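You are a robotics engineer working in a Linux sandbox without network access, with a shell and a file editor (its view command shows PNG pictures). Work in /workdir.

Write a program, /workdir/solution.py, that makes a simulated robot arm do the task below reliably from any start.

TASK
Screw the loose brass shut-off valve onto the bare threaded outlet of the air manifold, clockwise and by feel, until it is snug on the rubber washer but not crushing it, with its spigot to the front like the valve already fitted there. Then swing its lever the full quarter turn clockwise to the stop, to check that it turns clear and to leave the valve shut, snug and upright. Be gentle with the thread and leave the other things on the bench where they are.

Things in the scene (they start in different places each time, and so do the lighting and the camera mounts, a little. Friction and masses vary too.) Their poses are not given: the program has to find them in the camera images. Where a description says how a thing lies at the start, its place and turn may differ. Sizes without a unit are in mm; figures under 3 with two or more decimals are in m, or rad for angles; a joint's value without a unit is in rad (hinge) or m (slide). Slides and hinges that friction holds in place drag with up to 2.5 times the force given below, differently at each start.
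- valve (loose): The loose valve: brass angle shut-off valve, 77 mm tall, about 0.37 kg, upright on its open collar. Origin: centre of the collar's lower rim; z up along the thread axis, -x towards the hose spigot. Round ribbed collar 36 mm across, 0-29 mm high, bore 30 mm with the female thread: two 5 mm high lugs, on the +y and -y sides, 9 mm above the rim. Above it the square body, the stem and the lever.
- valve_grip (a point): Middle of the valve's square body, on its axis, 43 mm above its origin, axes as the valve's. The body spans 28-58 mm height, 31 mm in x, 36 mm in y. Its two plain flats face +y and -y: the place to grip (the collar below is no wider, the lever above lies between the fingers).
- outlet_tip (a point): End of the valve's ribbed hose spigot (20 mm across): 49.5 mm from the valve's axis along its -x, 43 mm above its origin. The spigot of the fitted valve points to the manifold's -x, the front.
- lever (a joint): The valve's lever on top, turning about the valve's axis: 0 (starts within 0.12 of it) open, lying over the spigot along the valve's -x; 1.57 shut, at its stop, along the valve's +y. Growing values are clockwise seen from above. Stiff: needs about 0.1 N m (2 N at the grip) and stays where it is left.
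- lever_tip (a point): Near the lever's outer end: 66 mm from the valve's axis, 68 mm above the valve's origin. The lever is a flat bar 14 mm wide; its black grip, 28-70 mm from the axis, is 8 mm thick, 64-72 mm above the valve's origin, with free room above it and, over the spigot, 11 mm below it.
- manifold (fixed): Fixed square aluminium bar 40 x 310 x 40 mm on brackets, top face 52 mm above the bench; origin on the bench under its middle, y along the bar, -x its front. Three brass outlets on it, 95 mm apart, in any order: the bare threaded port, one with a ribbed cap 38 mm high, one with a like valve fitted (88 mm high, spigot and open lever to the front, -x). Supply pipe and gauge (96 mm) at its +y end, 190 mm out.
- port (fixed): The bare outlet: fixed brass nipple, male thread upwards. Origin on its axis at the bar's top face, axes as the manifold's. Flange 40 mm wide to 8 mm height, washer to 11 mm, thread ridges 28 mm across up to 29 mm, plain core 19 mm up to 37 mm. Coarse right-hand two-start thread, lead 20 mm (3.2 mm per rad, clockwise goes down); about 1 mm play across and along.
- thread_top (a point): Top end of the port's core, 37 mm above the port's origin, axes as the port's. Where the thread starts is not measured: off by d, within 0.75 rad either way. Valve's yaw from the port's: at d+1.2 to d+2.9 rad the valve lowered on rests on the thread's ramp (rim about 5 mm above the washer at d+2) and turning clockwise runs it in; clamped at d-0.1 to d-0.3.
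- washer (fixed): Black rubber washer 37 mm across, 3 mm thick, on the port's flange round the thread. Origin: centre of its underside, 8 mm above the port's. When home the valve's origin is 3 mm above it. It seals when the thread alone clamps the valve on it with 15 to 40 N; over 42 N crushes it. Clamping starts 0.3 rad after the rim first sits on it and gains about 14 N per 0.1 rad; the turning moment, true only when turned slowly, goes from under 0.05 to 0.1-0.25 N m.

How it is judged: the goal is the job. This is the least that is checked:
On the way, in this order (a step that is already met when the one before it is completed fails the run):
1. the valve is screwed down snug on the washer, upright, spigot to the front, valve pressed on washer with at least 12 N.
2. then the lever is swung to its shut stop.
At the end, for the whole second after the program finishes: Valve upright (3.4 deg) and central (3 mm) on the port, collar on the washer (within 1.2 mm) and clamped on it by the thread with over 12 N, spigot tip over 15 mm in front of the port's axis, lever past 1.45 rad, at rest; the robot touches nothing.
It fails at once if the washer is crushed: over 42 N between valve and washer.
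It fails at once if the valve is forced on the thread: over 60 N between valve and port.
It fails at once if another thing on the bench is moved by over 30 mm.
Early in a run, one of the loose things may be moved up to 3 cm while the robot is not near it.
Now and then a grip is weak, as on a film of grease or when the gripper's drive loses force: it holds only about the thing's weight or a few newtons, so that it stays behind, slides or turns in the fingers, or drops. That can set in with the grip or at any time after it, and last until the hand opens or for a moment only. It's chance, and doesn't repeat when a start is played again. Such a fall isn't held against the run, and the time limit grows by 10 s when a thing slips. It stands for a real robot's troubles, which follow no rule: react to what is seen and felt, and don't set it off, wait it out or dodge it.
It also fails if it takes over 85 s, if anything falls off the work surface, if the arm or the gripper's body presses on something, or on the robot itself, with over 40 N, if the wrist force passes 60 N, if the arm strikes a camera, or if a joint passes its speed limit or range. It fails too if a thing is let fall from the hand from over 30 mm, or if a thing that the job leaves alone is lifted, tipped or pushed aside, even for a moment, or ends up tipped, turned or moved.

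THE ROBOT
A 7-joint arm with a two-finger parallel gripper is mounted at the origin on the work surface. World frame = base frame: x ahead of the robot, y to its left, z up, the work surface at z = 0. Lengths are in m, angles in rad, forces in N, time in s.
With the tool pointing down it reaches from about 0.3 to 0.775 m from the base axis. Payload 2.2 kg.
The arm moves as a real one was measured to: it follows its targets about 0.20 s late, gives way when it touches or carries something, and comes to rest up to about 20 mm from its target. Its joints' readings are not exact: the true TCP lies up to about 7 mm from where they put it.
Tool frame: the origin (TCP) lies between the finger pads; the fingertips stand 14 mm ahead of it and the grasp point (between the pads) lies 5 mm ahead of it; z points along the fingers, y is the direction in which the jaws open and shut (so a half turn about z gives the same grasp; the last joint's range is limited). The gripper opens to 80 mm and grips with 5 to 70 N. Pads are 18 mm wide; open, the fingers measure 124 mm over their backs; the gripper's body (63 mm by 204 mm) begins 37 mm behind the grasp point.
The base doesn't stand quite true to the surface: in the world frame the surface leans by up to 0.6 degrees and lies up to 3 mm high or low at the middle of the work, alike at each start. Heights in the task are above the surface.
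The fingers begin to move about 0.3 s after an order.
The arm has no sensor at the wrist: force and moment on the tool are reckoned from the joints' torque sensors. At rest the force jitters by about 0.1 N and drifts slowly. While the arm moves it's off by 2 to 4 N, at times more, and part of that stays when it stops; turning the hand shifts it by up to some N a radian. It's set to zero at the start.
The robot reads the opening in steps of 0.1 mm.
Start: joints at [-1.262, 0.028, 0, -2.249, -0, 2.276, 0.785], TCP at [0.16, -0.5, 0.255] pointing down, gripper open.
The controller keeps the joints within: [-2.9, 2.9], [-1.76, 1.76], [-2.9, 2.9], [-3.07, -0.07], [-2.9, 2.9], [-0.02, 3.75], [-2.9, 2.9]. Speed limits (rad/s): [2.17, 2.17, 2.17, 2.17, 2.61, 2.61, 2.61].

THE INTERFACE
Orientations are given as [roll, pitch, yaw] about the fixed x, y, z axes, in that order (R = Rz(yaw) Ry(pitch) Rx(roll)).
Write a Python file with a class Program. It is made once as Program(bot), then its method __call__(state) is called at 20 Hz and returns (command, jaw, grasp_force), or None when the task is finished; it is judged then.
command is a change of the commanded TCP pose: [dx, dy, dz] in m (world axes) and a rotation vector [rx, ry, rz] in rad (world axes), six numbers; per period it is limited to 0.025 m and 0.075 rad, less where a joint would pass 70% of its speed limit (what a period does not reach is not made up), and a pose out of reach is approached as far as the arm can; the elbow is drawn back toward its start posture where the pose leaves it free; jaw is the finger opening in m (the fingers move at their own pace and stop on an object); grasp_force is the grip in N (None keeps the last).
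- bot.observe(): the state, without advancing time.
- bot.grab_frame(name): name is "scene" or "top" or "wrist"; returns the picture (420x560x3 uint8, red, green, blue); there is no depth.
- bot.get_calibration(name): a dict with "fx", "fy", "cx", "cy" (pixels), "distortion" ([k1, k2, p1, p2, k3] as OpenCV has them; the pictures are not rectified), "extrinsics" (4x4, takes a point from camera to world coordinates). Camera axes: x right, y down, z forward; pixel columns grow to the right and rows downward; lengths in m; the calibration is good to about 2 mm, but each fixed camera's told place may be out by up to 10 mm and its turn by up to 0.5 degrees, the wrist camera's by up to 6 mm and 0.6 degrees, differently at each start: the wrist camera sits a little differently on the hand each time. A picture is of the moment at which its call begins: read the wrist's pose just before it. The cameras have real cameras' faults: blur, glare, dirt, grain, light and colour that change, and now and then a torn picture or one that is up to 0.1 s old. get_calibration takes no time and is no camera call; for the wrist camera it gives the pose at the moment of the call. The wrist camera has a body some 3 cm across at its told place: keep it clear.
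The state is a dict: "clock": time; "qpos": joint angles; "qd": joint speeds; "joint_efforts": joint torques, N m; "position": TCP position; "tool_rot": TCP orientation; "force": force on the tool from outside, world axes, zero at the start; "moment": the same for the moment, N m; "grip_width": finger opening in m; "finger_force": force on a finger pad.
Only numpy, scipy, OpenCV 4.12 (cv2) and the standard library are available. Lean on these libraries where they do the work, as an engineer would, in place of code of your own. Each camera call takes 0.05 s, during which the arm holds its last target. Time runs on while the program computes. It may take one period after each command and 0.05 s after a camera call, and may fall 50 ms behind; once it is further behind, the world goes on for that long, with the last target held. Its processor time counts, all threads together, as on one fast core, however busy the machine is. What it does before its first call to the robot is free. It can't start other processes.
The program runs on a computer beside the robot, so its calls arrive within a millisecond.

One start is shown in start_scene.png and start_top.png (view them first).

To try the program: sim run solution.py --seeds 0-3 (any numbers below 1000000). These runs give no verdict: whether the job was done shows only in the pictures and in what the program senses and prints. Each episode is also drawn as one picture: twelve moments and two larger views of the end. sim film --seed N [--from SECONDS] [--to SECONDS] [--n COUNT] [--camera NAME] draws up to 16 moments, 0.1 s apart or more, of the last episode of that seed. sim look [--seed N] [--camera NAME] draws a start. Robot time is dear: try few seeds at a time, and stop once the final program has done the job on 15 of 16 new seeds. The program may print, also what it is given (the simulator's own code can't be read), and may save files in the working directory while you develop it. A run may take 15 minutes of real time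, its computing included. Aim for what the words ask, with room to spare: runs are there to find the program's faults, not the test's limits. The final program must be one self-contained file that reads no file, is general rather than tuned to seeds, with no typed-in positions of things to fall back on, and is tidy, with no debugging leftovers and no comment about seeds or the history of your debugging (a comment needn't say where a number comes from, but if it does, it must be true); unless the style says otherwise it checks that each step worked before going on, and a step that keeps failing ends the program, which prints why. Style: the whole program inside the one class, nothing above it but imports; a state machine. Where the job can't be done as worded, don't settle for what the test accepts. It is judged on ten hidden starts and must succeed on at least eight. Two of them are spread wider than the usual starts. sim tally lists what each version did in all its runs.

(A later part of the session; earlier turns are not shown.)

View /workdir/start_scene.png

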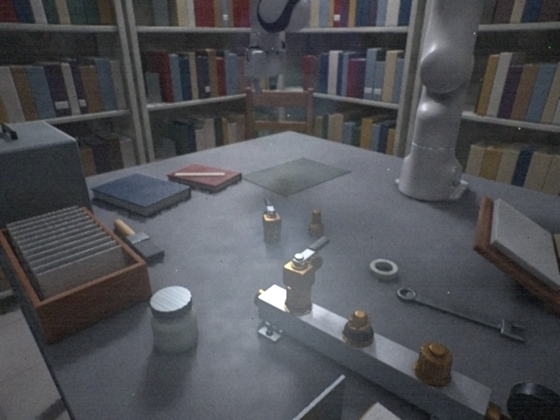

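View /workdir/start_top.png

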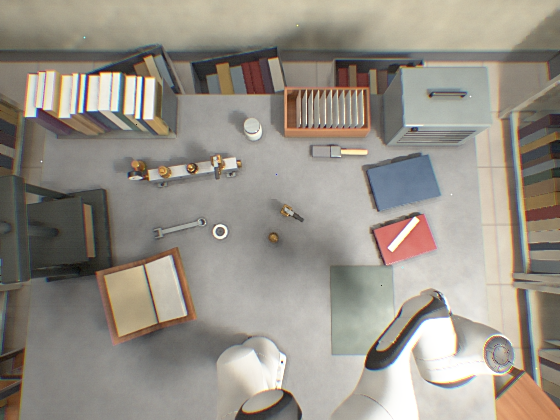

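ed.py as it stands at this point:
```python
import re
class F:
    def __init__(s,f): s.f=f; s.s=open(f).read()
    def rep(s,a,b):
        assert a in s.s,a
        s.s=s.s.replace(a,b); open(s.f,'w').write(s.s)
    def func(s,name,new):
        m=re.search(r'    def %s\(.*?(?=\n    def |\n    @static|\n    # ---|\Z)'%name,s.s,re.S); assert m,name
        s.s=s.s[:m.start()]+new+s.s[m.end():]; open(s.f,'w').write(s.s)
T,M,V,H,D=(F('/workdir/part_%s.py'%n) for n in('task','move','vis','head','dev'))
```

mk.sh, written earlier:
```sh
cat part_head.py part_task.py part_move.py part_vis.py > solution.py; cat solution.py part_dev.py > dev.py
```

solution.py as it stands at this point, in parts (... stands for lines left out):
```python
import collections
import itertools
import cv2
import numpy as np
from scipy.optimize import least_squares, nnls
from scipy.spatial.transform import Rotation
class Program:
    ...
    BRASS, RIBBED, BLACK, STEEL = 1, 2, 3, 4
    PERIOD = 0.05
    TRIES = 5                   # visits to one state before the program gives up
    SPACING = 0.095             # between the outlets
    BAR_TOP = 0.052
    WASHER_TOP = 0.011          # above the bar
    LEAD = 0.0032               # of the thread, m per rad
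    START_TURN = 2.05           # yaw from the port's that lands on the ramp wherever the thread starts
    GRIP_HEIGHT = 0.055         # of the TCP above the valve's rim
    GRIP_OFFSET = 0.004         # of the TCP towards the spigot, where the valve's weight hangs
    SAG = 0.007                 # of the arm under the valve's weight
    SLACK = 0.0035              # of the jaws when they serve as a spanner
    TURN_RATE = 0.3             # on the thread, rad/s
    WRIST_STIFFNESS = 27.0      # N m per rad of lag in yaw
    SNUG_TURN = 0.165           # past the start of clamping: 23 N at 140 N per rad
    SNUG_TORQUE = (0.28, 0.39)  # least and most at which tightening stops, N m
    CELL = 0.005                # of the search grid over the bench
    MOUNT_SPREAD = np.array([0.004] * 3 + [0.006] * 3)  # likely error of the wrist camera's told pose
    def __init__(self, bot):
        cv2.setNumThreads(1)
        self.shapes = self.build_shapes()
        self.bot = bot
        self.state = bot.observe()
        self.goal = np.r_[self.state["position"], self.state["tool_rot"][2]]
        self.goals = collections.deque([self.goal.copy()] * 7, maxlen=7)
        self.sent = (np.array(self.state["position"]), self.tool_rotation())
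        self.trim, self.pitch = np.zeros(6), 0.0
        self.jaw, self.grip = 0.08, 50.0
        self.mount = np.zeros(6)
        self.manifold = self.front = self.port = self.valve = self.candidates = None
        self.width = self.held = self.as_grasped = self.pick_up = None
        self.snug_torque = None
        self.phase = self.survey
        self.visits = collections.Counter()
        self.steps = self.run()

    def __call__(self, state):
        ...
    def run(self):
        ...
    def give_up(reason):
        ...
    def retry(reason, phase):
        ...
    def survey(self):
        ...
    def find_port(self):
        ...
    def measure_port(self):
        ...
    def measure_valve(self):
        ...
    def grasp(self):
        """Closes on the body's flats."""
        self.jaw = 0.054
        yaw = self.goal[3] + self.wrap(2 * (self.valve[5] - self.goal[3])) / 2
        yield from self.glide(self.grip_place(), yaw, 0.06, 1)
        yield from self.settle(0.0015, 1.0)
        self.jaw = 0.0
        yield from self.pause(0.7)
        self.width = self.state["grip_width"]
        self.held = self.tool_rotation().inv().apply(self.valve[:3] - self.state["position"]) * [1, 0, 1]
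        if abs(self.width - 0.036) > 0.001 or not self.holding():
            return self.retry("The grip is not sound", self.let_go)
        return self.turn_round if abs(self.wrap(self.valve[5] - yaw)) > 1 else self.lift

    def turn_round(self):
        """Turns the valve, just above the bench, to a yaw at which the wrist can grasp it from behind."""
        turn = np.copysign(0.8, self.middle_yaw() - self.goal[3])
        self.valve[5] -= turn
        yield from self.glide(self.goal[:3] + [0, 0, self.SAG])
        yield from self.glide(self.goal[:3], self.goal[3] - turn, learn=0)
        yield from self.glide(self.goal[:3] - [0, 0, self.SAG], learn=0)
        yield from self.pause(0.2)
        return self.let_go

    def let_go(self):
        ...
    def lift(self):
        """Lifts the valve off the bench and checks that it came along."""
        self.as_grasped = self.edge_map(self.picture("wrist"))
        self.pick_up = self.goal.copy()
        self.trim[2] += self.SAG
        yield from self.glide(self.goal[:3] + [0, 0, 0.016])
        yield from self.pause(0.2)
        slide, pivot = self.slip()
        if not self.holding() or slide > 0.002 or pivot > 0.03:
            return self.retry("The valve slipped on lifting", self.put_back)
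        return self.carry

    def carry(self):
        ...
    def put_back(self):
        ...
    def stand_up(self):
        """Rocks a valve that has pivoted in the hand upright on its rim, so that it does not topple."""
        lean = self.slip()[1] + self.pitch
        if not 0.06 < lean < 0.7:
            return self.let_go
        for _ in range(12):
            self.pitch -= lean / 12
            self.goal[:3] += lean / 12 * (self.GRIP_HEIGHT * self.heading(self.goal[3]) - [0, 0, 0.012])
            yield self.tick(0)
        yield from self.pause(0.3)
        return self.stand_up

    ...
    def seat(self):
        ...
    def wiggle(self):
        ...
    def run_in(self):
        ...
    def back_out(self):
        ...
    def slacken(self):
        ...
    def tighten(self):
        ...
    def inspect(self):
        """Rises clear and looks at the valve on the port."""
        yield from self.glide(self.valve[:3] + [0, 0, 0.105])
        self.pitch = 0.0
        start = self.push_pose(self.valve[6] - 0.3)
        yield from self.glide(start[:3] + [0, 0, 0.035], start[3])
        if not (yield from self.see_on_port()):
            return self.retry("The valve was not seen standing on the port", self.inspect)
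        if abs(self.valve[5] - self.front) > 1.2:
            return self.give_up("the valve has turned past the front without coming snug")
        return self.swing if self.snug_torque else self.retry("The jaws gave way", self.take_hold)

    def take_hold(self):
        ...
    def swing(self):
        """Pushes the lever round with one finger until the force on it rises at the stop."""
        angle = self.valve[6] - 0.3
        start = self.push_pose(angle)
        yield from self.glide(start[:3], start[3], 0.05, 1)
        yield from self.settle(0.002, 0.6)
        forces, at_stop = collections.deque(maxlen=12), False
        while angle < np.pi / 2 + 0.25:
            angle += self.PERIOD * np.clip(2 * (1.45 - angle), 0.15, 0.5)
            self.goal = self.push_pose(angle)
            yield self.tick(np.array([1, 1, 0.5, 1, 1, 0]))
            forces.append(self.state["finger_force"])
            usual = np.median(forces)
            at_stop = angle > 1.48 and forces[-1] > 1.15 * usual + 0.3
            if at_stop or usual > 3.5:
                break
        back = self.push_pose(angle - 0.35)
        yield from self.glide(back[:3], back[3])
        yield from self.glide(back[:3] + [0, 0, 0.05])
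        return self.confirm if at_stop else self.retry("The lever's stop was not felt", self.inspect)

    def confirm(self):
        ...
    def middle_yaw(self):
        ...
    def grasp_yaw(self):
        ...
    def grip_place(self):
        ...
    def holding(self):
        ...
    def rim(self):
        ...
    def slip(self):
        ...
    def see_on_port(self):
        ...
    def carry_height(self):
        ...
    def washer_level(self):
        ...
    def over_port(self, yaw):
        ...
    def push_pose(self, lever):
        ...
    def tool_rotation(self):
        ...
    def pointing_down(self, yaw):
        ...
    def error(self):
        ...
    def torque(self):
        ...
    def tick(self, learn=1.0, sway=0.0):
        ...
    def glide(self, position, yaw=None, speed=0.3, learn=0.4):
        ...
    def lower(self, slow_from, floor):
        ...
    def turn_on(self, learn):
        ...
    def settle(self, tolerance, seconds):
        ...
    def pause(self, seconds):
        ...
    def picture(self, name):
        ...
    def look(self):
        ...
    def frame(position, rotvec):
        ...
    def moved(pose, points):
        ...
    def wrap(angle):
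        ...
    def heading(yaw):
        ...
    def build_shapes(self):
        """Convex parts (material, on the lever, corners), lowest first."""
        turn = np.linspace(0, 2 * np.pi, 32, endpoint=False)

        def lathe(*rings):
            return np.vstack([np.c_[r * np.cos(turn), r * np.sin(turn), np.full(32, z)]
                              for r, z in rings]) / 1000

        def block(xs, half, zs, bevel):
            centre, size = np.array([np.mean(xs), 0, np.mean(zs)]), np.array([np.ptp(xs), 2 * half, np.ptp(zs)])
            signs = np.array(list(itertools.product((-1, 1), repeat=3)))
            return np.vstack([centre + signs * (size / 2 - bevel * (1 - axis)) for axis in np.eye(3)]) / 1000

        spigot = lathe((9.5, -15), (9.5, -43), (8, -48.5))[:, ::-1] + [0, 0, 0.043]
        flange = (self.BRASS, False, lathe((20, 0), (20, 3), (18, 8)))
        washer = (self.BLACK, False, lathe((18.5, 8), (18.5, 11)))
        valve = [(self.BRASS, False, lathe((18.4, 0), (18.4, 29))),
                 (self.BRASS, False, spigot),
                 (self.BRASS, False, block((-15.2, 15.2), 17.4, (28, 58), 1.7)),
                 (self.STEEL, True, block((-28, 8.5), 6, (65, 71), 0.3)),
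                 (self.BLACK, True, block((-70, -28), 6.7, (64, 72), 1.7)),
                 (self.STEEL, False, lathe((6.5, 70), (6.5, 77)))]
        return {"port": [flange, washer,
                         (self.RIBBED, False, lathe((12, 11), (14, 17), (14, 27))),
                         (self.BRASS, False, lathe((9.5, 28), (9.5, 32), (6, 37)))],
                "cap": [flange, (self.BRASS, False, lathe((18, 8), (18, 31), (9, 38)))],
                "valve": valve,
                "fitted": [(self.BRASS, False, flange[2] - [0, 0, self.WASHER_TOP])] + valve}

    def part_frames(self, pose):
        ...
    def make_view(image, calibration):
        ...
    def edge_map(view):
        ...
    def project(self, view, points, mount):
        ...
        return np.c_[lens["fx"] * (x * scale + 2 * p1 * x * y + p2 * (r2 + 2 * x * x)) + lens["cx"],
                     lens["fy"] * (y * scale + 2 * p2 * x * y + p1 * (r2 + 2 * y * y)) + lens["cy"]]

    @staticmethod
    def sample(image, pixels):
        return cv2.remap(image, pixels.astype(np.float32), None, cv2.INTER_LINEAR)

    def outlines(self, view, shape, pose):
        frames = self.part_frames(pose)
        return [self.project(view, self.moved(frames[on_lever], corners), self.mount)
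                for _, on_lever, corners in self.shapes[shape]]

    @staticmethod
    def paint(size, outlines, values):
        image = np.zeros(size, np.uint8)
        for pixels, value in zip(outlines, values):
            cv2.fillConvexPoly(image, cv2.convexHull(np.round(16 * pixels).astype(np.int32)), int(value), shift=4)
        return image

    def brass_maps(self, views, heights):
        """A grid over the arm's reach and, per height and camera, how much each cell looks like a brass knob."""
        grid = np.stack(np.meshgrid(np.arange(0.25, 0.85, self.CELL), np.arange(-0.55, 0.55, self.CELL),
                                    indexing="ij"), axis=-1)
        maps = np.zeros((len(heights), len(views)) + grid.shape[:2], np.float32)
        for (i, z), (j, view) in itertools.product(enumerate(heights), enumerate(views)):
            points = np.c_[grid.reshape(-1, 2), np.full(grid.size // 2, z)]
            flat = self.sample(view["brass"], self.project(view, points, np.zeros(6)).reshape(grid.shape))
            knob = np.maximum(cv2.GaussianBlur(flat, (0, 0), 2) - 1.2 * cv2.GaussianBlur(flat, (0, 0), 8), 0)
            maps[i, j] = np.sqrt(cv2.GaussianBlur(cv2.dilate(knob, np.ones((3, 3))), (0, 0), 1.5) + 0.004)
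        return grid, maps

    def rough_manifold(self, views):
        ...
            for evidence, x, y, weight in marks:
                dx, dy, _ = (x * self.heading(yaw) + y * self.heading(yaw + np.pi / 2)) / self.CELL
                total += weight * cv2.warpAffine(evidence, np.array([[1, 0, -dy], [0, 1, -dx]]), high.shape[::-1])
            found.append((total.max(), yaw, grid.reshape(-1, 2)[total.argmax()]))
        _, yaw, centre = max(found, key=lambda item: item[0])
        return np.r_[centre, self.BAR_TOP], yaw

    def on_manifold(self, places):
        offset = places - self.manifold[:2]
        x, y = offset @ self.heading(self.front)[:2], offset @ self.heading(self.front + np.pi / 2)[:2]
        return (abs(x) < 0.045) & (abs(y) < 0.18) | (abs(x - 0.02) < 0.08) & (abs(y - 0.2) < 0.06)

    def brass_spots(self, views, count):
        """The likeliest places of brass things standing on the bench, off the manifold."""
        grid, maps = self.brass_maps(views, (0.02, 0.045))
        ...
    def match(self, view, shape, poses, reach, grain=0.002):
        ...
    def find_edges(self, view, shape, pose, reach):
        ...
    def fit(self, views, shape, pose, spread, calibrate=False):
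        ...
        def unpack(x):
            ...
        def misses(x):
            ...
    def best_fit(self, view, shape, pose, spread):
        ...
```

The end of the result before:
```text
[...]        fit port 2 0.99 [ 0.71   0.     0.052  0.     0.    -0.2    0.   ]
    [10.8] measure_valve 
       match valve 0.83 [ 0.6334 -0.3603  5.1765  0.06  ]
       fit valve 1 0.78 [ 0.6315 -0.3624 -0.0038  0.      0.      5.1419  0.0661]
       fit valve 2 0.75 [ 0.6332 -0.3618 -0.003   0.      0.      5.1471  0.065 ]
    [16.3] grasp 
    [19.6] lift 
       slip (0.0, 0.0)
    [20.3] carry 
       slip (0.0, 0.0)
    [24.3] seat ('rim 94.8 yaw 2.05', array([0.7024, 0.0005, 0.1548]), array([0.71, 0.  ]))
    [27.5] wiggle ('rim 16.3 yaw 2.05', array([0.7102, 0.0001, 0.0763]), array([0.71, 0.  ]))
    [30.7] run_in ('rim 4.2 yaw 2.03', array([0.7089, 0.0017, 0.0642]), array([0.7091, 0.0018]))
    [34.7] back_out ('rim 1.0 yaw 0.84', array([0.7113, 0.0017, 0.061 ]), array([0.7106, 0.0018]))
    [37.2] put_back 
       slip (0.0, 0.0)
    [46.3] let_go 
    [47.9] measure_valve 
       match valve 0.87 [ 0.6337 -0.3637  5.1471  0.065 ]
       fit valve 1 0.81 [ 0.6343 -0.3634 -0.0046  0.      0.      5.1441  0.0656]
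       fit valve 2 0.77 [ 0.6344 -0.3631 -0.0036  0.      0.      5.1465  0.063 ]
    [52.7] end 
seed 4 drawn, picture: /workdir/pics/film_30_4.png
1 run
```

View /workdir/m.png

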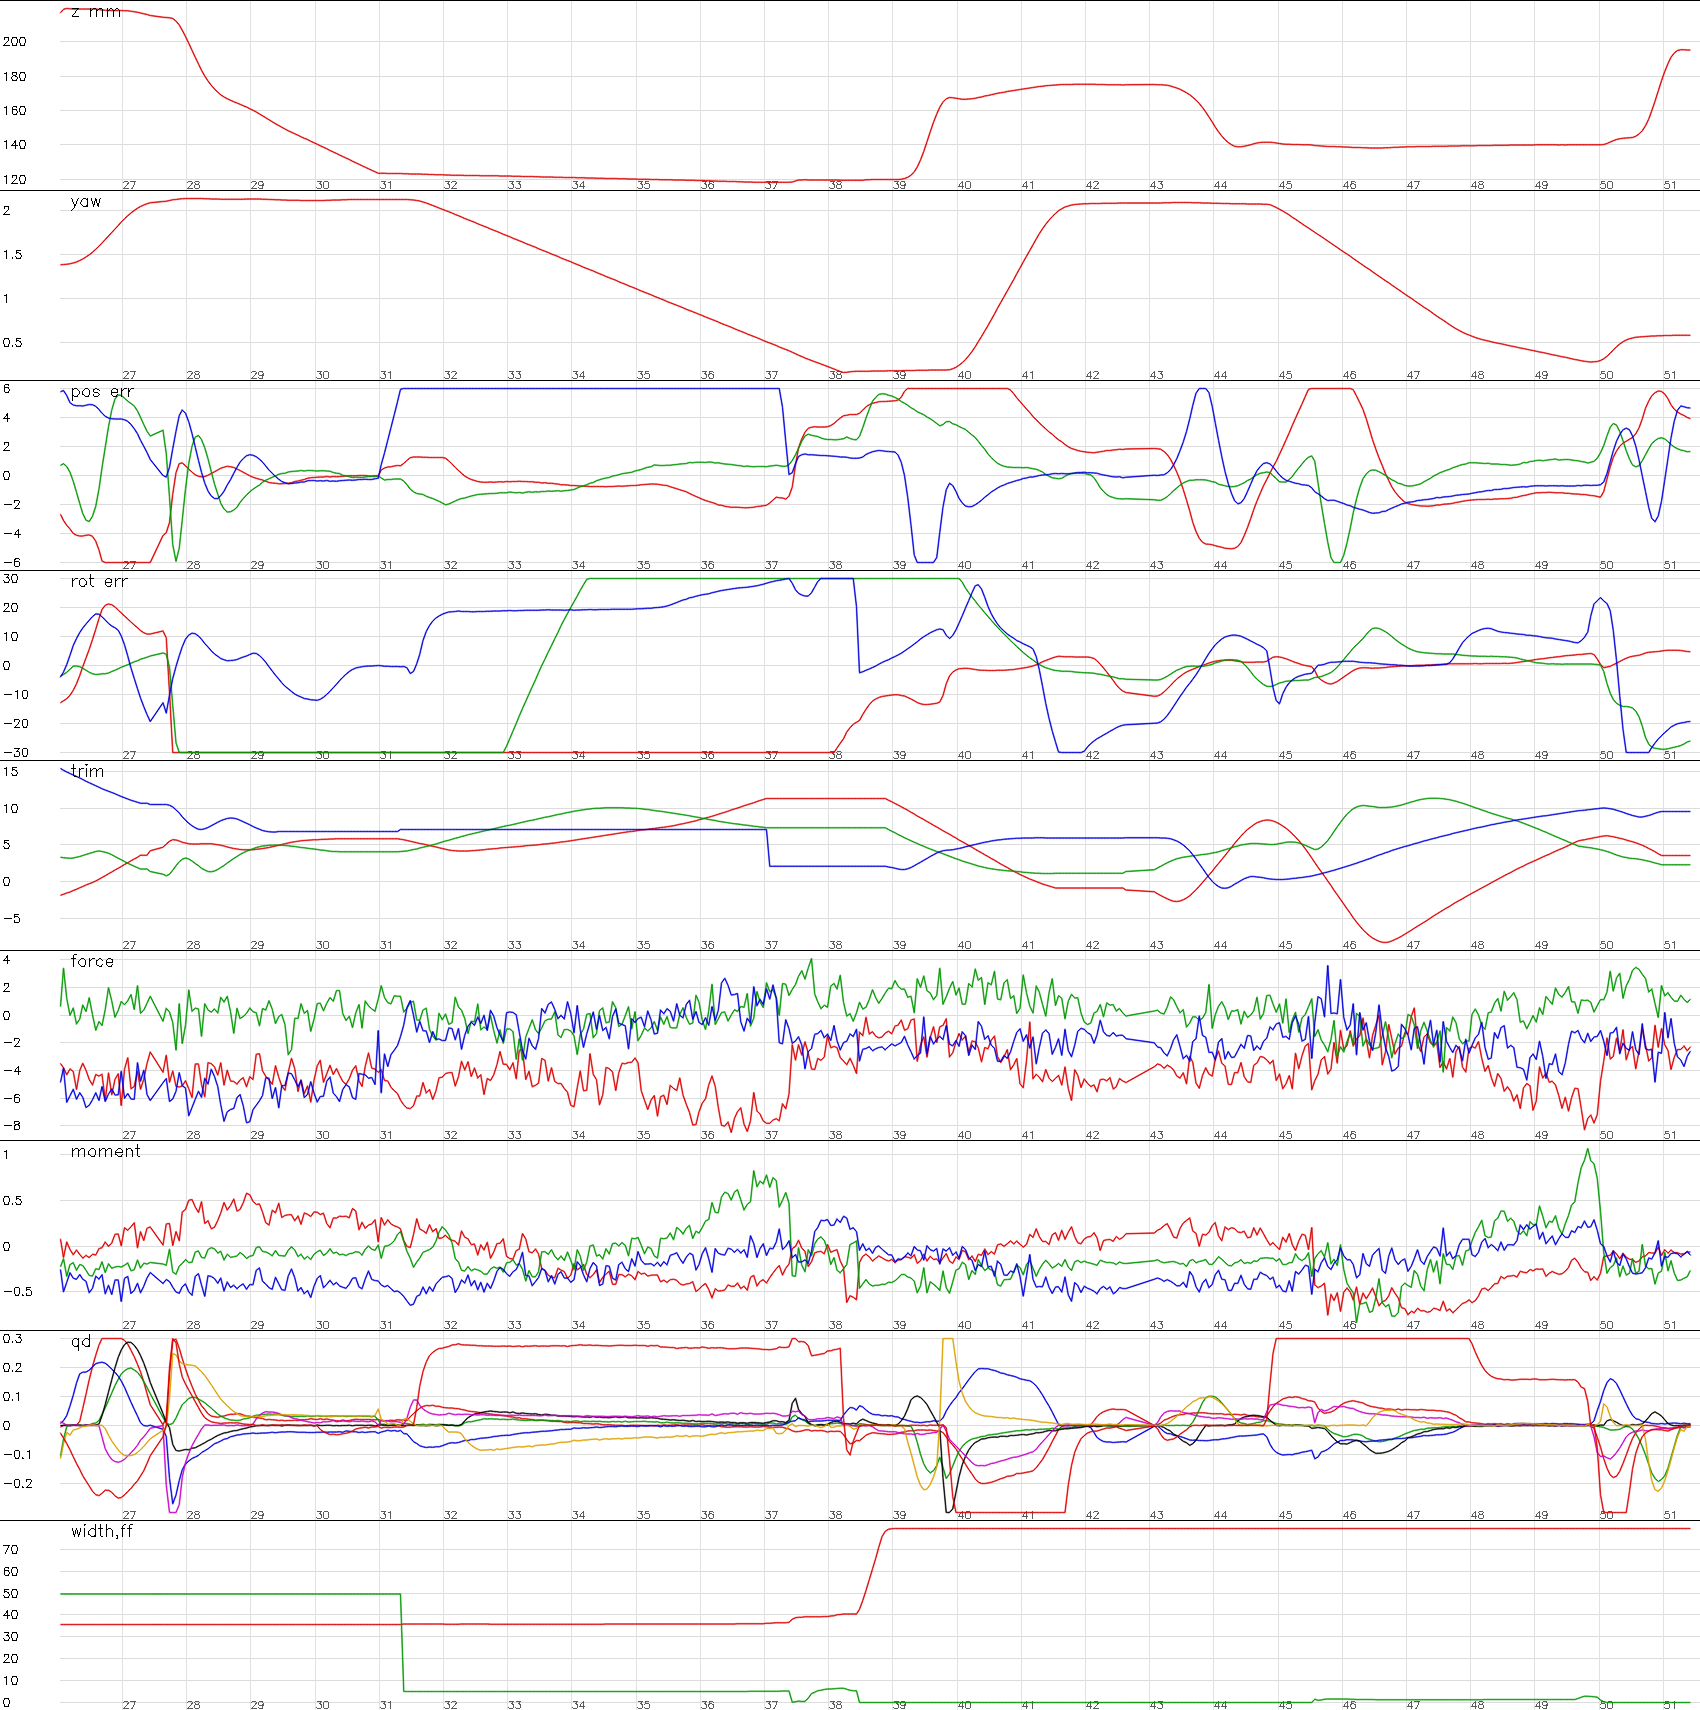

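```bash
cd /workdir && python3 - <<'E'
from ed import *
T.rep("""        self.as_grasped = self.edge_map(self.picture("wrist"))
        self.pick_up""","""        self.pick_up""")
T.rep("""        return self.turn_round if abs(""","""        self.as_grasped = self.edge_map(self.picture("wrist"))
        return self.turn_round if abs(""")
T.rep("""        yield from self.pause(0.2)
        return self.let_go""","""        yield from self.pause(0.2)
        return self.stand_up""")
T.rep("        if not 0.06 < lean < 0.7:","""        if not 0.06 < lean < 0.7 or self.state["grip_width"] < self.width - 0.002:""")
T.rep("""        yield from self.glide(start[:3] + [0, 0, 0.035], start[3])
""","""        aside = 0.35 * ((self.visits[self.inspect] - 1) % 3)  # another view at each try
        yield from self.glide(start[:3] + [0, 0, 0.035], start[3] + aside)
""")
T.rep("""        back = self.push_pose(angle - 0.35)
""","""        self.goal, back = self.push_pose(angle - 0.08), self.push_pose(angle - 0.35)
""")
V.rep('''    def brass_maps(''','''    def brass_maps(''')
V.rep('''    def on_manifold(self, places):
''','''    def on_manifold(self, places):
        """Whether places on the bench lie under the bar or its supply pipe."""
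''')
V.rep('''    def outlines(self, view, shape, pose):
''','''    def outlines(self, view, shape, pose):
        """The pixels of each part's corners."""
''')
V.rep('''        turn = np.linspace(0, 2 * np.pi, 32, endpoint=False)
''','''        turn = np.linspace(0, 2 * np.pi, 32, endpoint=False)
''')
V.rep('"""Convex parts (material, on the lever, corners), lowest first."""','"""Each thing as convex parts (material, on the lever, corners), lowest first; drawn in mm."""')
E
sh mk.sh; python3 -m pyflakes solution.py; awk 'length>120' solution.py; wc -l solution.py; sed -n 1,480p solution.py
```

```text
831 solution.py
import collections
import itertools

import cv2
import numpy as np
from scipy.optimize import least_squares, nnls
from scipy.spatial.transform import Rotation


class Program:
    """Screws the loose valve onto the manifold's bare port and shuts its lever.

    A state machine: each state is a generator that yields one command per period and returns the next state.

        survey > find_port > measure_port > measure_valve > grasp > lift > carry > seat > run_in
               > slacken > tighten > inspect > swing > confirm

    The other states are detours and recoveries. A thing's pose is [x, y, z, lean x, lean y, yaw, lever];
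    the hand's goal is [x, y, z, yaw], pointing down.
    """

    BRASS, RIBBED, BLACK, STEEL = 1, 2, 3, 4
    PERIOD = 0.05
    TRIES = 5                   # visits to one state before the program gives up
    SPACING = 0.095             # between the outlets
    BAR_TOP = 0.052
    WASHER_TOP = 0.011          # above the bar
    LEAD = 0.0032               # of the thread, m per rad
    START_TURN = 2.05           # yaw from the port's that lands on the ramp wherever the thread starts
    GRIP_HEIGHT = 0.055         # of the TCP above the valve's rim
    GRIP_OFFSET = 0.004         # of the TCP towards the spigot, where the valve's weight hangs
    SAG = 0.007                 # of the arm under the valve's weight
    SLACK = 0.0035              # of the jaws when they serve as a spanner
    TURN_RATE = 0.3             # on the thread, rad/s
    WRIST_STIFFNESS = 27.0      # N m per rad of lag in yaw
    SNUG_TURN = 0.165           # past the start of clamping: 23 N at 140 N per rad
    SNUG_TORQUE = (0.28, 0.39)  # least and most at which tightening stops, N m
    CELL = 0.005                # of the search grid over the bench
    MOUNT_SPREAD = np.array([0.004] * 3 + [0.006] * 3)  # likely error of the wrist camera's told pose

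    def __init__(self, bot):
        cv2.setNumThreads(1)
        self.shapes = self.build_shapes()
        self.bot = bot
        self.state = bot.observe()
        self.goal = np.r_[self.state["position"], self.state["tool_rot"][2]]
        self.goals = collections.deque([self.goal.copy()] * 7, maxlen=7)
        self.sent = (np.array(self.state["position"]), self.tool_rotation())
        self.trim, self.pitch = np.zeros(6), 0.0
        self.jaw, self.grip = 0.08, 50.0
        self.mount = np.zeros(6)
        self.manifold = self.front = self.port = self.valve = self.candidates = None
        self.width = self.held = self.as_grasped = self.pick_up = None
        self.snug_torque = None
        self.phase = self.survey
        self.visits = collections.Counter()
        self.steps = self.run()

    def __call__(self, state):
        self.state = state
        return next(self.steps, None)

    def run(self):
        while self.phase:
            self.visits[self.phase] += 1
            if self.visits[self.phase] > self.TRIES:
                self.phase = self.give_up(f"{self.phase.__name__} keeps failing")
            else:
                self.phase = yield from self.phase()

    @staticmethod
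    def give_up(reason):
        print(f"Stopped: {reason}.")

    @staticmethod
    def retry(reason, phase):
        print(f"{reason}; going on with {phase.__name__}.")
        return phase

    # ------------------------------------------------------------------ states: finding

    def survey(self):
        """Finds the manifold roughly with the fixed cameras and the loose valve from high above."""
        self.jaw, self.pitch = 0.08, 0.0
        if self.port is not None:
            yield from self.glide(np.r_[self.goal[:2], max(self.goal[2], 0.25)])
        fixed = [self.picture("top"), self.picture("scene")]
        if self.port is None:
            self.manifold, self.front = self.rough_manifold(fixed)
        spots = self.brass_spots(fixed, 3)
        over = np.roll(spots, self.visits[self.survey] - 1, axis=0)[:2].mean(axis=0) + [0.04, 0]
        yield from self.glide(np.r_[over * min(1, 0.62 / np.linalg.norm(over)), 0.39], 0.0, 0.4)
        view = yield from self.look()
        closer = self.brass_spots([view], 3)
        spots = [*closer, *(spot for spot in spots if np.linalg.norm(closer - spot, axis=1).min() > 0.035)]
        yaws = np.arange(20) * np.pi / 10
        found = [self.match(view, "valve", [np.r_[spot, 0, 0, 0, yaw, 0.06] for yaw in yaws], 0.03, 0.003)
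                 for spot in spots]
        found.sort(key=lambda item: self.on_manifold(item[1][:2]) - item[0])
        self.valve, self.candidates = found[0][1], [found[1][1]]
        return self.find_port if self.port is None else self.measure_valve

    def find_port(self):
        """Tells the three outlets apart; their row gives the manifold's front."""
        yield from self.glide(np.r_[self.manifold[:2], 0.26], self.front)
        view = yield from self.look()
        heights = {"port": 0, "cap": 0, "fitted": self.WASHER_TOP}
        along = self.SPACING * self.heading(self.front + np.pi / 2)
        found = {}
        for k, shape in itertools.product(range(3), heights):
            place = self.manifold + (k - 1) * along + [0, 0, heights[shape]]
            found[k, shape] = self.match(view, shape, [np.r_[place, 0, 0, self.front, 0]], 0.035)
        order = max(itertools.permutations(heights), key=lambda o: sum(found[item][0] for item in enumerate(o)))
        places = np.array([found[item][1] for item in enumerate(order)])
        row = (places[2] - places[0])[:2]
        if abs(np.linalg.norm(row) - 2 * self.SPACING) > 0.02:
            self.manifold, self.front = self.rough_manifold([view, self.picture("scene")])
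            return self.retry("The outlets were not where expected", self.find_port)
        self.front = np.arctan2(-row[0], row[1])
        self.manifold[:2] = places[:, :2].mean(axis=0)
        self.port = places[order.index("port")]
        return self.measure_port

    def measure_port(self):
        """Two views, turned about the port, give its axis whatever the error of the camera's mount."""
        views, poses = [], []
        for turn in (0.2, self.START_TURN):
            yield from self.glide(self.port[:3] + [0, 0, 0.12], self.front + turn)
            views.append((yield from self.look()))
            poses.append(self.match(views[-1], "port", [self.port], 0.02, 0.001)[1])
        self.port, share = self.fit(views, "port", np.mean(poses, axis=0), [0.01] * 3 + [0] * 4, True)
        if share < 0.5:
            self.mount = np.zeros(6)
            return self.retry("The port was not seen clearly", self.find_port)
        self.port[2] -= 0.003  # the fit sees the port higher than the hand feels it
        return self.measure_valve

    def measure_valve(self):
        """Two views of the valve, the second with the hand ready to grasp it."""
        spread = [0.01] * 3 + [0, 0, 0.2, 0.1]
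        yaw = self.grasp_yaw()
        if self.goal[2] < 0.17:
            yield from self.glide(np.r_[self.goal[:2], 0.175])
        yield from self.glide(np.r_[self.valve[:2], 0.18], yaw + np.copysign(1.4, self.middle_yaw() - yaw))
        views = [(yield from self.look())]
        for doubt in (0.6, np.pi):
            turned = [self.valve + np.eye(7)[5] * turn for turn in np.arange(-doubt, doubt + 0.01, 0.15)]
            score, pose = self.match(views[0], "valve", turned, 0.05)
            if score > 0.75:
                break
        pose, share = self.best_fit(views[0], "valve", pose, spread)
        if score < 0.55 or share < 0.4:
            if not self.candidates:
                return self.retry("No upright valve was found", self.survey)
            self.valve = self.candidates.pop()
            return self.retry("That was not the upright valve", self.measure_valve)
        self.valve = pose
        yield from self.glide(pose[:3] + [0, 0, 0.135], self.grasp_yaw())
        views.append((yield from self.look()))
        mount = self.mount
        self.valve, both = self.fit(views, "valve", pose, spread, True)
        if both < 0.6 * share:
            self.mount = mount
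            return self.retry("The two views of the valve disagree", self.measure_valve)
        return self.grasp

    # ------------------------------------------------------------------ states: fetching

    def grasp(self):
        """Closes on the body's flats."""
        self.jaw = 0.054
        yaw = self.goal[3] + self.wrap(2 * (self.valve[5] - self.goal[3])) / 2
        yield from self.glide(self.grip_place(), yaw, 0.06, 1)
        yield from self.settle(0.0015, 1.0)
        self.jaw = 0.0
        yield from self.pause(0.7)
        self.width = self.state["grip_width"]
        self.held = self.tool_rotation().inv().apply(self.valve[:3] - self.state["position"]) * [1, 0, 1]
        if abs(self.width - 0.036) > 0.001 or not self.holding():
            return self.retry("The grip is not sound", self.let_go)
        self.as_grasped = self.edge_map(self.picture("wrist"))
        return self.turn_round if abs(self.wrap(self.valve[5] - yaw)) > 1 else self.lift

    def turn_round(self):
        """Turns the valve, just above the bench, to a yaw at which the wrist can grasp it from behind."""
        turn = np.copysign(0.8, self.middle_yaw() - self.goal[3])
        self.valve[5] -= turn
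        yield from self.glide(self.goal[:3] + [0, 0, self.SAG])
        yield from self.glide(self.goal[:3], self.goal[3] - turn, learn=0)
        yield from self.glide(self.goal[:3] - [0, 0, self.SAG], learn=0)
        yield from self.pause(0.2)
        return self.stand_up

    def let_go(self):
        """Leaves the valve standing on the bench."""
        self.jaw = 0.06
        yield from self.pause(0.5)
        yield from self.glide(np.r_[self.goal[:2], 0.175])
        self.jaw, self.pitch = 0.08, 0.0
        return self.measure_valve

    def lift(self):
        """Lifts the valve off the bench and checks that it came along."""
        self.pick_up = self.goal.copy()
        self.trim[2] += self.SAG
        yield from self.glide(self.goal[:3] + [0, 0, 0.016])
        yield from self.pause(0.2)
        slide, pivot = self.slip()
        if not self.holding() or slide > 0.002 or pivot > 0.03:
            return self.retry("The valve slipped on lifting", self.put_back)
        return self.carry

    def carry(self):
        """Takes the valve over the port, above the fitted one, turned for the thread's ramp."""
        yaw = self.front + self.START_TURN
        yield from self.glide(np.r_[self.goal[:2], self.carry_height()])
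        if not self.holding():
            return self.retry("The grip gave way", self.put_back)
        yield from self.glide(np.r_[self.over_port(yaw), self.carry_height()], yaw)
        yield from self.pause(0.1)
        slide, pivot = self.slip()
        if not self.holding() or slide > 0.008 or pivot > 0.15:
            return self.retry("The valve slipped on the way", self.put_back)
        self.held += [pivot * (self.held[2] - 0.005), 0, slide]
        self.pitch = -pivot
        self.goal[:2] = self.over_port(yaw)
        return self.seat

    def put_back(self):
        """Stands the valve where it came from, for a fresh grip."""
        if self.state["grip_width"] > 0.005 and np.linalg.norm((self.goal - self.pick_up)[:2]) > 0.01:
            yield from self.glide(np.r_[self.goal[:2], self.carry_height() + 0.01], speed=0.15)
            yield from self.glide(np.r_[self.pick_up[:2], self.goal[2]], self.pick_up[3])
        if self.state["grip_width"] < 0.005:
            self.trim[2] -= self.SAG
            return self.retry("The valve is gone from the hand", self.survey)
        yield from self.lower(self.pick_up[2] + 0.03, self.pick_up[2] - 0.002)
        self.trim[2] -= self.SAG
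        return self.stand_up

    def stand_up(self):
        """Rocks a valve that has pivoted in the hand upright on its rim, so that it does not topple."""
        lean = self.slip()[1] + self.pitch
        if not 0.06 < lean < 0.7 or self.state["grip_width"] < self.width - 0.002:
            return self.let_go
        for _ in range(12):
            self.pitch -= lean / 12
            self.goal[:3] += lean / 12 * (self.GRIP_HEIGHT * self.heading(self.goal[3]) - [0, 0, 0.012])
            yield self.tick(0)
        yield from self.pause(0.3)
        return self.stand_up

    # ------------------------------------------------------------------ states: screwing on

    def seat(self):
        """Lowers the valve over the port until its lugs rest on the thread's ramp."""
        landed = yield from self.lower(self.washer_level() + 0.026, self.washer_level() - 0.008)
        if not landed or not self.holding():
            return self.retry("The valve did not land on the thread", self.put_back)
        return self.wiggle if self.state["position"][2] > self.washer_level() + 0.0115 else self.run_in

    def wiggle(self):
        """The rim has caught on top of the thread: sways in widening circles, pressing lightly, until it sinks."""
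        self.goal[2] = caught = self.state["position"][2]
        radius, heights = 0.003, collections.deque(maxlen=8)
        for i in range(200):
            heights.append(self.state["position"][2])
            self.goal[2] = min(self.goal[2], heights[-1] - 0.003)
            if heights[-1] > min(caught - 0.002, self.washer_level() + 0.0115):
                radius = min(radius + 0.00013, 0.02)
            elif radius > 0.001 or heights[0] - heights[-1] > 0.0005:
                radius *= 0.8
                self.port[:2] += 0.15 * (self.rim() - self.port[:3])[:2]
                self.goal[:2] = self.over_port(self.goal[3])
            else:
                return self.run_in
            yield self.tick(np.array([0.3, 0.3, 0, 0.3, 0.3, 0.3]), radius * self.heading(i * np.pi / 12))
        if heights[-1] < self.washer_level() + 0.014:
            return self.run_in
        return self.retry("The valve does not go over the thread", self.put_back)

    def run_in(self):
        """Turns the valve down the thread, firmly held, until its rim sits on the washer."""
        start_yaw, start_z = self.goal[3], self.state["position"][2]
        history = collections.deque(maxlen=24)
        while self.goal[3] > self.front - 1.0 and self.state["grip_width"] > self.width - 0.002:
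            self.port[:2] -= 0.03 * self.error()[:2]  # give way to the thread
            self.goal[2] = start_z - self.LEAD * (start_yaw - self.goal[3]) - self.SAG - 0.002
            yield self.turn_on(np.array([0.5, 0.5, 0, 0.5, 0.5, 0]))
            if start_yaw - self.goal[3] < 0.35:
                continue
            history.append((self.state["position"][2] - self.LEAD * self.goal[3], self.torque()))
            stall, drag = history[-1] - np.min(history, axis=0)
            pried = self.state["grip_width"] > self.width + 0.001
            if stall > 0.00045 and drag > 0.015 or stall > 0.00015 and drag > 0.1 or drag > 0.2 or pried:
                z = self.state["position"][2]
                if z < start_z - 0.0015 and z < self.washer_level() + 0.005:
                    return self.slacken
                break
        return self.retry("The valve does not run down the thread", self.back_out)

    def back_out(self):
        """Unscrews the valve to where it was put on."""
        yaw = self.front + self.START_TURN
        height = self.state["position"][2] + self.LEAD * (yaw - self.goal[3])
        self.goal[2] = self.state["position"][2]
        yield from self.glide(np.r_[self.over_port(yaw), height], yaw, 0.003, 0)
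        yield from self.pause(0.3)
        return self.put_back

    def slacken(self):
        """Eases the jaws, so that the valve lies flat on the washer and the hand's tilt no longer binds it."""
        self.jaw = self.width + self.SLACK
        self.goal[2] = self.state["position"][2]
        self.trim[2] -= self.SAG - 0.002
        level = self.washer_level() - self.held[2]
        self.valve[:3] = np.r_[self.rim()[:2], np.clip(self.rim()[2], level - 0.002, level + 0.002)]
        yield self.turn_on(0)
        return self.tighten

    def tighten(self):
        """Turns on with the slack jaws as a spanner until the valve is snug.

        The moment rises in step with the clamping force, so the moment over its slope is the turn made since
        clamping began, whatever the friction."""
        for _ in range(9):
            yield self.turn_on(0)
        torques, idle = [], np.inf
        while self.goal[3] > self.front - 1.5 and self.state["grip_width"] < self.jaw + 0.001:
            yield self.turn_on(0)
            torques.append(self.torque())
            idle = min(torques[-1], min(torques) + 0.1 if self.state["finger_force"] < 1 else idle)
            if len(torques) > 4:
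                slope = (torques[-1] - torques[-5]) / (4 * self.TURN_RATE * self.PERIOD)
                if torques[-1] - idle > np.clip(self.SNUG_TURN * slope, *self.SNUG_TORQUE):
                    self.snug_torque = torques[-1] - idle
                    break
        self.goal[3] += self.wrap(self.state["tool_rot"][2] - self.goal[3])
        self.valve[5] = self.goal[3] + min((self.state["grip_width"] - self.width) / 0.017, 0.4)
        self.goal[3] -= self.trim[5]
        self.jaw = 0.08
        yield from self.pause(0.8)
        return self.inspect

    def inspect(self):
        """Rises clear and looks at the valve on the port."""
        yield from self.glide(self.valve[:3] + [0, 0, 0.105])
        self.pitch = 0.0
        start = self.push_pose(self.valve[6] - 0.3)
        aside = 0.35 * ((self.visits[self.inspect] - 1) % 3)  # another view at each try
        yield from self.glide(start[:3] + [0, 0, 0.035], start[3] + aside)
        if not (yield from self.see_on_port()):
            return self.retry("The valve was not seen standing on the port", self.inspect)
        if abs(self.valve[5] - self.front) > 1.2:
            return self.give_up("the valve has turned past the front without coming snug")
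        return self.swing if self.snug_torque else self.retry("The jaws gave way", self.take_hold)

    def take_hold(self):
        """Puts the slack jaws round the valve's body again."""
        self.jaw = 0.054
        self.port[:2], self.held = self.valve[:2], np.array([self.GRIP_OFFSET, 0, self.GRIP_HEIGHT])
        yield from self.glide(self.grip_place() + [0, 0, 0.05], self.valve[5])
        yield from self.glide(self.grip_place(), speed=0.06, learn=1)
        yield from self.settle(0.001, 1.0)
        self.jaw = self.width + self.SLACK
        yield from self.pause(0.6)
        return self.tighten

    # ------------------------------------------------------------------ states: shutting

    def swing(self):
        """Pushes the lever round with one finger until the force on it rises at the stop."""
        angle = self.valve[6] - 0.3
        start = self.push_pose(angle)
        yield from self.glide(start[:3], start[3], 0.05, 1)
        yield from self.settle(0.002, 0.6)
        forces, at_stop = collections.deque(maxlen=12), False
        while angle < np.pi / 2 + 0.25:
            angle += self.PERIOD * np.clip(2 * (1.45 - angle), 0.15, 0.5)
            self.goal = self.push_pose(angle)
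            yield self.tick(np.array([1, 1, 0.5, 1, 1, 0]))
            forces.append(self.state["finger_force"])
            usual = np.median(forces)
            at_stop = angle > 1.48 and forces[-1] > 1.15 * usual + 0.3
            if at_stop or usual > 3.5:
                break
        self.goal, back = self.push_pose(angle - 0.08), self.push_pose(angle - 0.35)
        yield from self.glide(back[:3], back[3])
        yield from self.glide(back[:3] + [0, 0, 0.05])
        return self.confirm if at_stop else self.retry("The lever's stop was not felt", self.inspect)

    def confirm(self):
        """Checks that the lever is shut and that the valve has stayed as it was."""
        yaw = self.valve[5]
        if not (yield from self.see_on_port()):
            return self.retry("The valve was not seen standing on the port", self.confirm)
        if self.valve[6] < 1.4:
            return self.retry("The lever is short of its stop", self.inspect)
        if abs(self.valve[5] - yaw) > 0.12:
            return self.give_up("the valve turned with its lever, so it may not be snug")
        print(f"Done: snug at {self.snug_torque:.2f} N m, spigot {self.valve[5] - self.front:+.2f} rad from the "
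              f"front, lever at {self.valve[6]:.2f} rad.")
        return None

    # ------------------------------------------------------------------ the valve and the hand

    def middle_yaw(self):
        """The hand's yaw over the loose valve with the last joint in the middle of its range."""
        return np.arctan2(self.valve[1], self.valve[0]) + np.pi / 4

    def grasp_yaw(self):
        """The hand's yaw for the valve: its own, or half a turn off where the wrist cannot reach that."""
        turn = self.wrap(self.valve[5] - self.middle_yaw())
        return self.middle_yaw() + (turn if abs(turn) < 2.75 else turn - np.copysign(np.pi, turn))

    def grip_place(self):
        return self.valve[:3] - self.GRIP_OFFSET * self.heading(self.valve[5]) + [0, 0, self.GRIP_HEIGHT]

    def holding(self):
        return abs(self.state["grip_width"] - self.width) < 0.0006 and self.state["finger_force"] > 0.5 * self.grip

    def rim(self):
        return self.state["position"] + self.tool_rotation().apply(self.held)

    def slip(self):
        """How far the valve has slid down and pivoted between the pads, from its collar's and stem's shifts."""
        view = self.picture("wrist")
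        edges = self.edge_map(view)
        shifts, rates = [], []
        for offset, w, h, reach in (([0.018, 0, -0.010], 60, 30, 60), ([0.006, 0, -0.066], 50, 22, 36)):
            point = self.held + offset
            trials = point + 0.001 * np.array([[0, 0, 0], [0, 0, 1], [point[2], 0, -point[0]]])
            pixels = self.project(view, self.state["position"] + self.tool_rotation().apply(trials), self.mount)
            patch = cv2.getRectSubPix(self.as_grasped, (2 * w, 2 * h), tuple(pixels[0]))
            area = cv2.getRectSubPix(edges, (2 * w + 12, 2 * h + 2 * reach), tuple(pixels[0]))
            _, score, _, place = cv2.minMaxLoc(cv2.matchTemplate(area, patch, cv2.TM_CCOEFF_NORMED))
            if score < 0.15:
                return np.inf, np.inf
            shifts.append(place[1] - reach)
            rates.append((pixels[1:, 1] - pixels[0, 1]) / 0.001)
        if abs(shifts[0]) <= 2:
            return 0.0, 0.0
        trust = np.array([1, 0.3])
        return nnls(trust[:, None] * rates, trust * shifts)[0]

    def see_on_port(self):
        """Measures the valve on the port, and its lever. True if it is seen there, upright."""
        view = yield from self.look()
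        poses = [np.r_[self.valve[:6], lever] for lever in np.arange(-0.24, 1.85, 0.08)]
        pose = self.match(view, "fitted", poses, 0.006)[1]
        pose, share = self.best_fit(view, "fitted", pose, [0.003] * 3 + [0, 0, 0.1, 0.1])
        if share > 0.35:
            self.valve = pose
        return share > 0.35

    def carry_height(self):
        return self.port[2] + 0.105 + self.GRIP_HEIGHT

    def washer_level(self):
        """The hand's height with the held valve's rim on the washer, from the port's height and the bench's."""
        return (self.port[2] + self.valve[2] + self.BAR_TOP) / 2 + self.WASHER_TOP + self.held[2]

    def over_port(self, yaw):
        """The hand's x and y that put the held valve's rim on the port's axis."""
        return (self.port[:3] - self.pointing_down(yaw).apply(self.held))[:2]

    def push_pose(self, lever):
        """The hand's goal with the side of one open finger against the lever's grip."""
        along = self.valve[5] + np.pi - lever
        place = self.valve[:3] + 0.009 * self.heading(along) + 0.020 * self.heading(along + np.pi / 2)
        return np.r_[place + [0, 0, 0.077], along - np.pi / 2 - 0.12]

    # ------------------------------------------------------------------ arm

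    def tool_rotation(self):
        return Rotation.from_euler("xyz", self.state["tool_rot"])

    def pointing_down(self, yaw):
        """The hand's wanted turn; pitch, about the jaws' axis, rights a valve that has pivoted between them."""
        return Rotation.from_euler("xyz", [np.pi, -self.pitch, yaw])
```

```bash
cd /workdir && python3 - <<'E'
from ed import *
T.func('holding','''    def in_hand(self):
        return abs(self.state["grip_width"] - self.width) < 0.001

    def holding(self):
        return self.in_hand() and self.state["finger_force"] > 0.5 * self.grip
''')
T.rep("if not self.holding() or slide > 0.008","if not self.in_hand() or slide > 0.008")
T.rep("if not landed or not self.holding():","if not landed or not self.in_hand():")
T.rep("""        if not 0.06 < lean < 0.7 or self.state["grip_width"] < self.width - 0.002:""","""        if not self.in_hand() or not 0.06 < lean < 0.7:""")
T.rep("""        The moment rises in step with the clamping force, so the moment over its slope is the turn made since
        clamping began, whatever the friction.\"\"\"
        for _ in range(9):
""","""        The moment rises in step with the clamping force, so the moment over its slope is the turn made since
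        clamping began. It is counted from the idle reading, taken while the fingers are free. The turn must not
        pause after run_in: the reading drifts for a while after each start.\"\"\"
        for _ in range(9):
""")
T.rep('''        """Takes the valve over the port, above the fitted one, turned for the thread's ramp."""''','''        """Takes the valve over the port, turned for the thread's ramp, and makes up for a small slip."""''')
T.rep('''        """Turns the valve down the thread, firmly held, until its rim sits on the washer."""''','''        """Turns the valve down the thread, firmly held, until its rim sits on the washer.

        That is felt as a stall, the hand no longer sinking with the thread, and as a drag on the wrist."""''')
T.rep('''    def carry_height(self):
''','''    def carry_height(self):
        """The hand's height at which the held valve clears the fitted one."""
''')
E
sh mk.sh; python3 -m pyflakes solution.py; awk 'length>120' solution.py; sim run solution.py --seeds 100-103 | tee f1.txt
```

```text
seed 100: ran (52.77 s, 1.52 s of it while the program computed)
  peaks (forces smoothed over 0.04 s; joint_speed as a share of its limit): {'wrist_N': 5.88, 'joint_speed': 0.52}
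  printed:
    Done: snug at 0.35 N m, spigot +0.59 rad from the front, lever at 1.56 rad.
seed 101: ran (48.88 s, 1.23 s of it while the program computed)
  peaks (forces smoothed over 0.04 s; joint_speed as a share of its limit): {'wrist_N': 11.12, 'joint_speed': 0.51}
  printed:
    Done: snug at 0.31 N m, spigot -0.33 rad from the front, lever at 1.56 rad.
seed 102: ran (37.29 s, 4.59 s of it while the program computed)
  peaks (forces smoothed over 0.04 s; joint_speed as a share of its limit): {'wrist_N': 1.41, 'joint_speed': 0.66}
  printed:
    That was not the upright valve; going on with measure_valve.
    No upright valve was found; going on with survey.
    That was not the upright valve; going on with measure_valve.
    No upright valve was found; going on with survey.
    That was not the upright valve; going on with measure_valve.
    Stopped: measure_valve keeps failing.
seed 103: ran (58.73 s, 1.48 s of it while the program computed)
  peaks (forces smoothed over 0.04 s; joint_speed as a share of its limit): {'wrist_N': 9.21, 'joint_speed': 0.5}
  printed:
    Done: snug at 0.28 N m, spigot +0.45 rad from the front, lever at 1.58 rad.
seed 100 drawn, picture: /workdir/pics/film_34_100.png
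seed 101 drawn, picture: /workdir/pics/film_34_101.png
seed 102 drawn, picture: /workdir/pics/film_34_102.png
seed 103 drawn, picture: /workdir/pics/film_34_103.png
4 run
```

View /workdir/pics/film_34_102.png

```bash
cd /workdir && cat dev.py - > inj1.py <<'E'

_Q = Program
class Program(_Q):
    def measure_valve(s):
        r = yield from super().measure_valve()
        return None if s.visits[s.measure_valve] > 1 or r == s.grasp else r
E
sim run inj1.py --seeds 102 | tee o1.txt; cat shots.py
```

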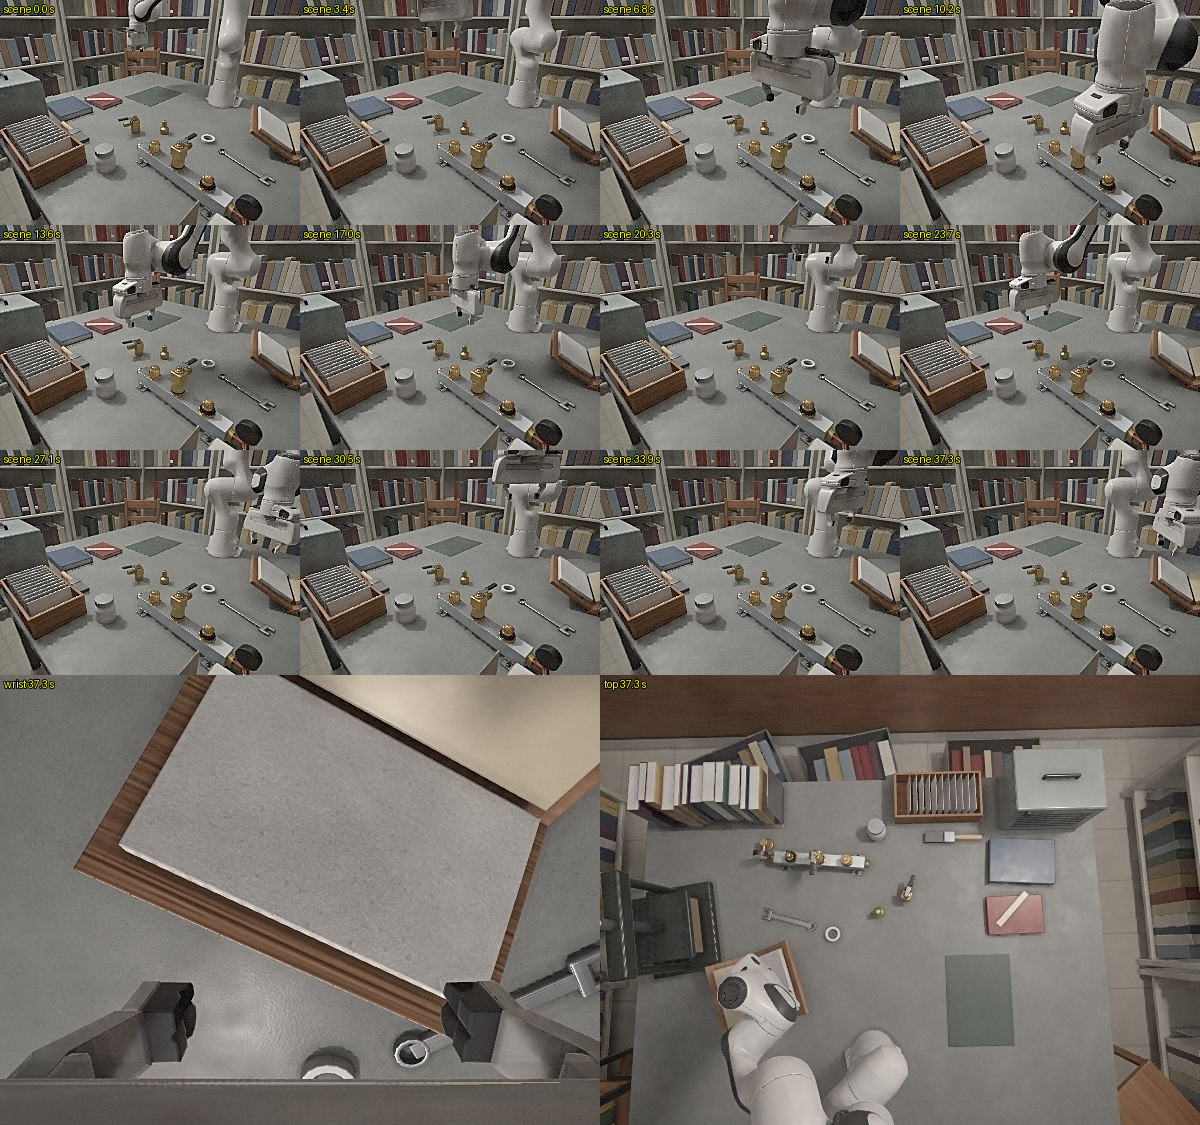

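```text
seed 102: ran (19.16 s, 1.71 s of it while the program computed)
  peaks (forces smoothed over 0.04 s; joint_speed as a share of its limit): {'wrist_N': 1.32, 'joint_speed': 0.58}
  printed:
    log data/r693_.pkl
    [0.0] survey 
       match valve 0.56 [ 0.4656 -0.0367  4.0841  0.06  ]
       match valve 0.46 [0.6435 0.0058 5.969  0.06  ]
       match valve 0.45 [0.3303 0.2889 0.6283 0.06  ]
       match valve 0.56 [ 0.5198 -0.1378  2.8274  0.06  ]
       match valve 0.34 [0.288  0.2786 0.6283 0.06  ]
    [3.1] find_port 
    [6.8] measure_port 
       fit port 2 0.99 [ 0.6609  0.2607  0.052   0.      0.     -0.12    0.    ]
    [11.8] measure_valve 
       match valve 0.42 [ 0.5191 -0.1271  2.8274  0.06  ]
       match valve 0.42 [ 0.5191 -0.1271  2.8358  0.06  ]
       fit valve 1 0.63 [ 0.52   -0.1319 -0.0077  0.      0.      2.8295  0.106 ]
    That was not the upright valve; going on with measure_valve.
       match valve 0.48 [ 0.4616 -0.0305  4.3841  0.06  ]
       match valve 0.48 [ 0.4616 -0.0305  4.3925  0.06  ]
       fit valve 1 0.12 [ 0.4628 -0.0295  0.0053  0.      0.      4.298  -0.0054]
       fit valve 1 0.18 [ 0.4622 -0.0288 -0.0023  0.      0.      4.2688 -0.0419]
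       fit valve 1 0.13 [ 0.4621 -0.03    0.0061  0.      0.      4.3422  0.0218]
       fit valve 1 0.14 [ 0.4638 -0.0296  0.0107  0.      0.      4.3209  0.0156]
       fit valve 1 0.14 [ 0.4618 -0.029  -0.0014  0.      0.      4.2913 -0.0119]
    No upright valve was found; going on with survey.
    [17.2] end 
seed 102 drawn, picture: /workdir/pics/film_35_102.png
1 run
from pl import *; from dbg import *
cat=open('head_vis.py').read()+open('part_vis.py').read(); exec(cat)
d=load(sys.argv[1]); idx=[int(i) for i in sys.argv[2:]]; ims=[]
for i in idx:
    st,cal,im,ph=d['shots'][i]; w=V.make_view(im,cal)
    ims+= [np.clip(im[...,::-1]*(120/np.median(im)),0,255).astype(np.uint8),np.uint8(255*np.dstack([w['dark'],w['brass'],w['brass']]))]
grid(ims,4)
```

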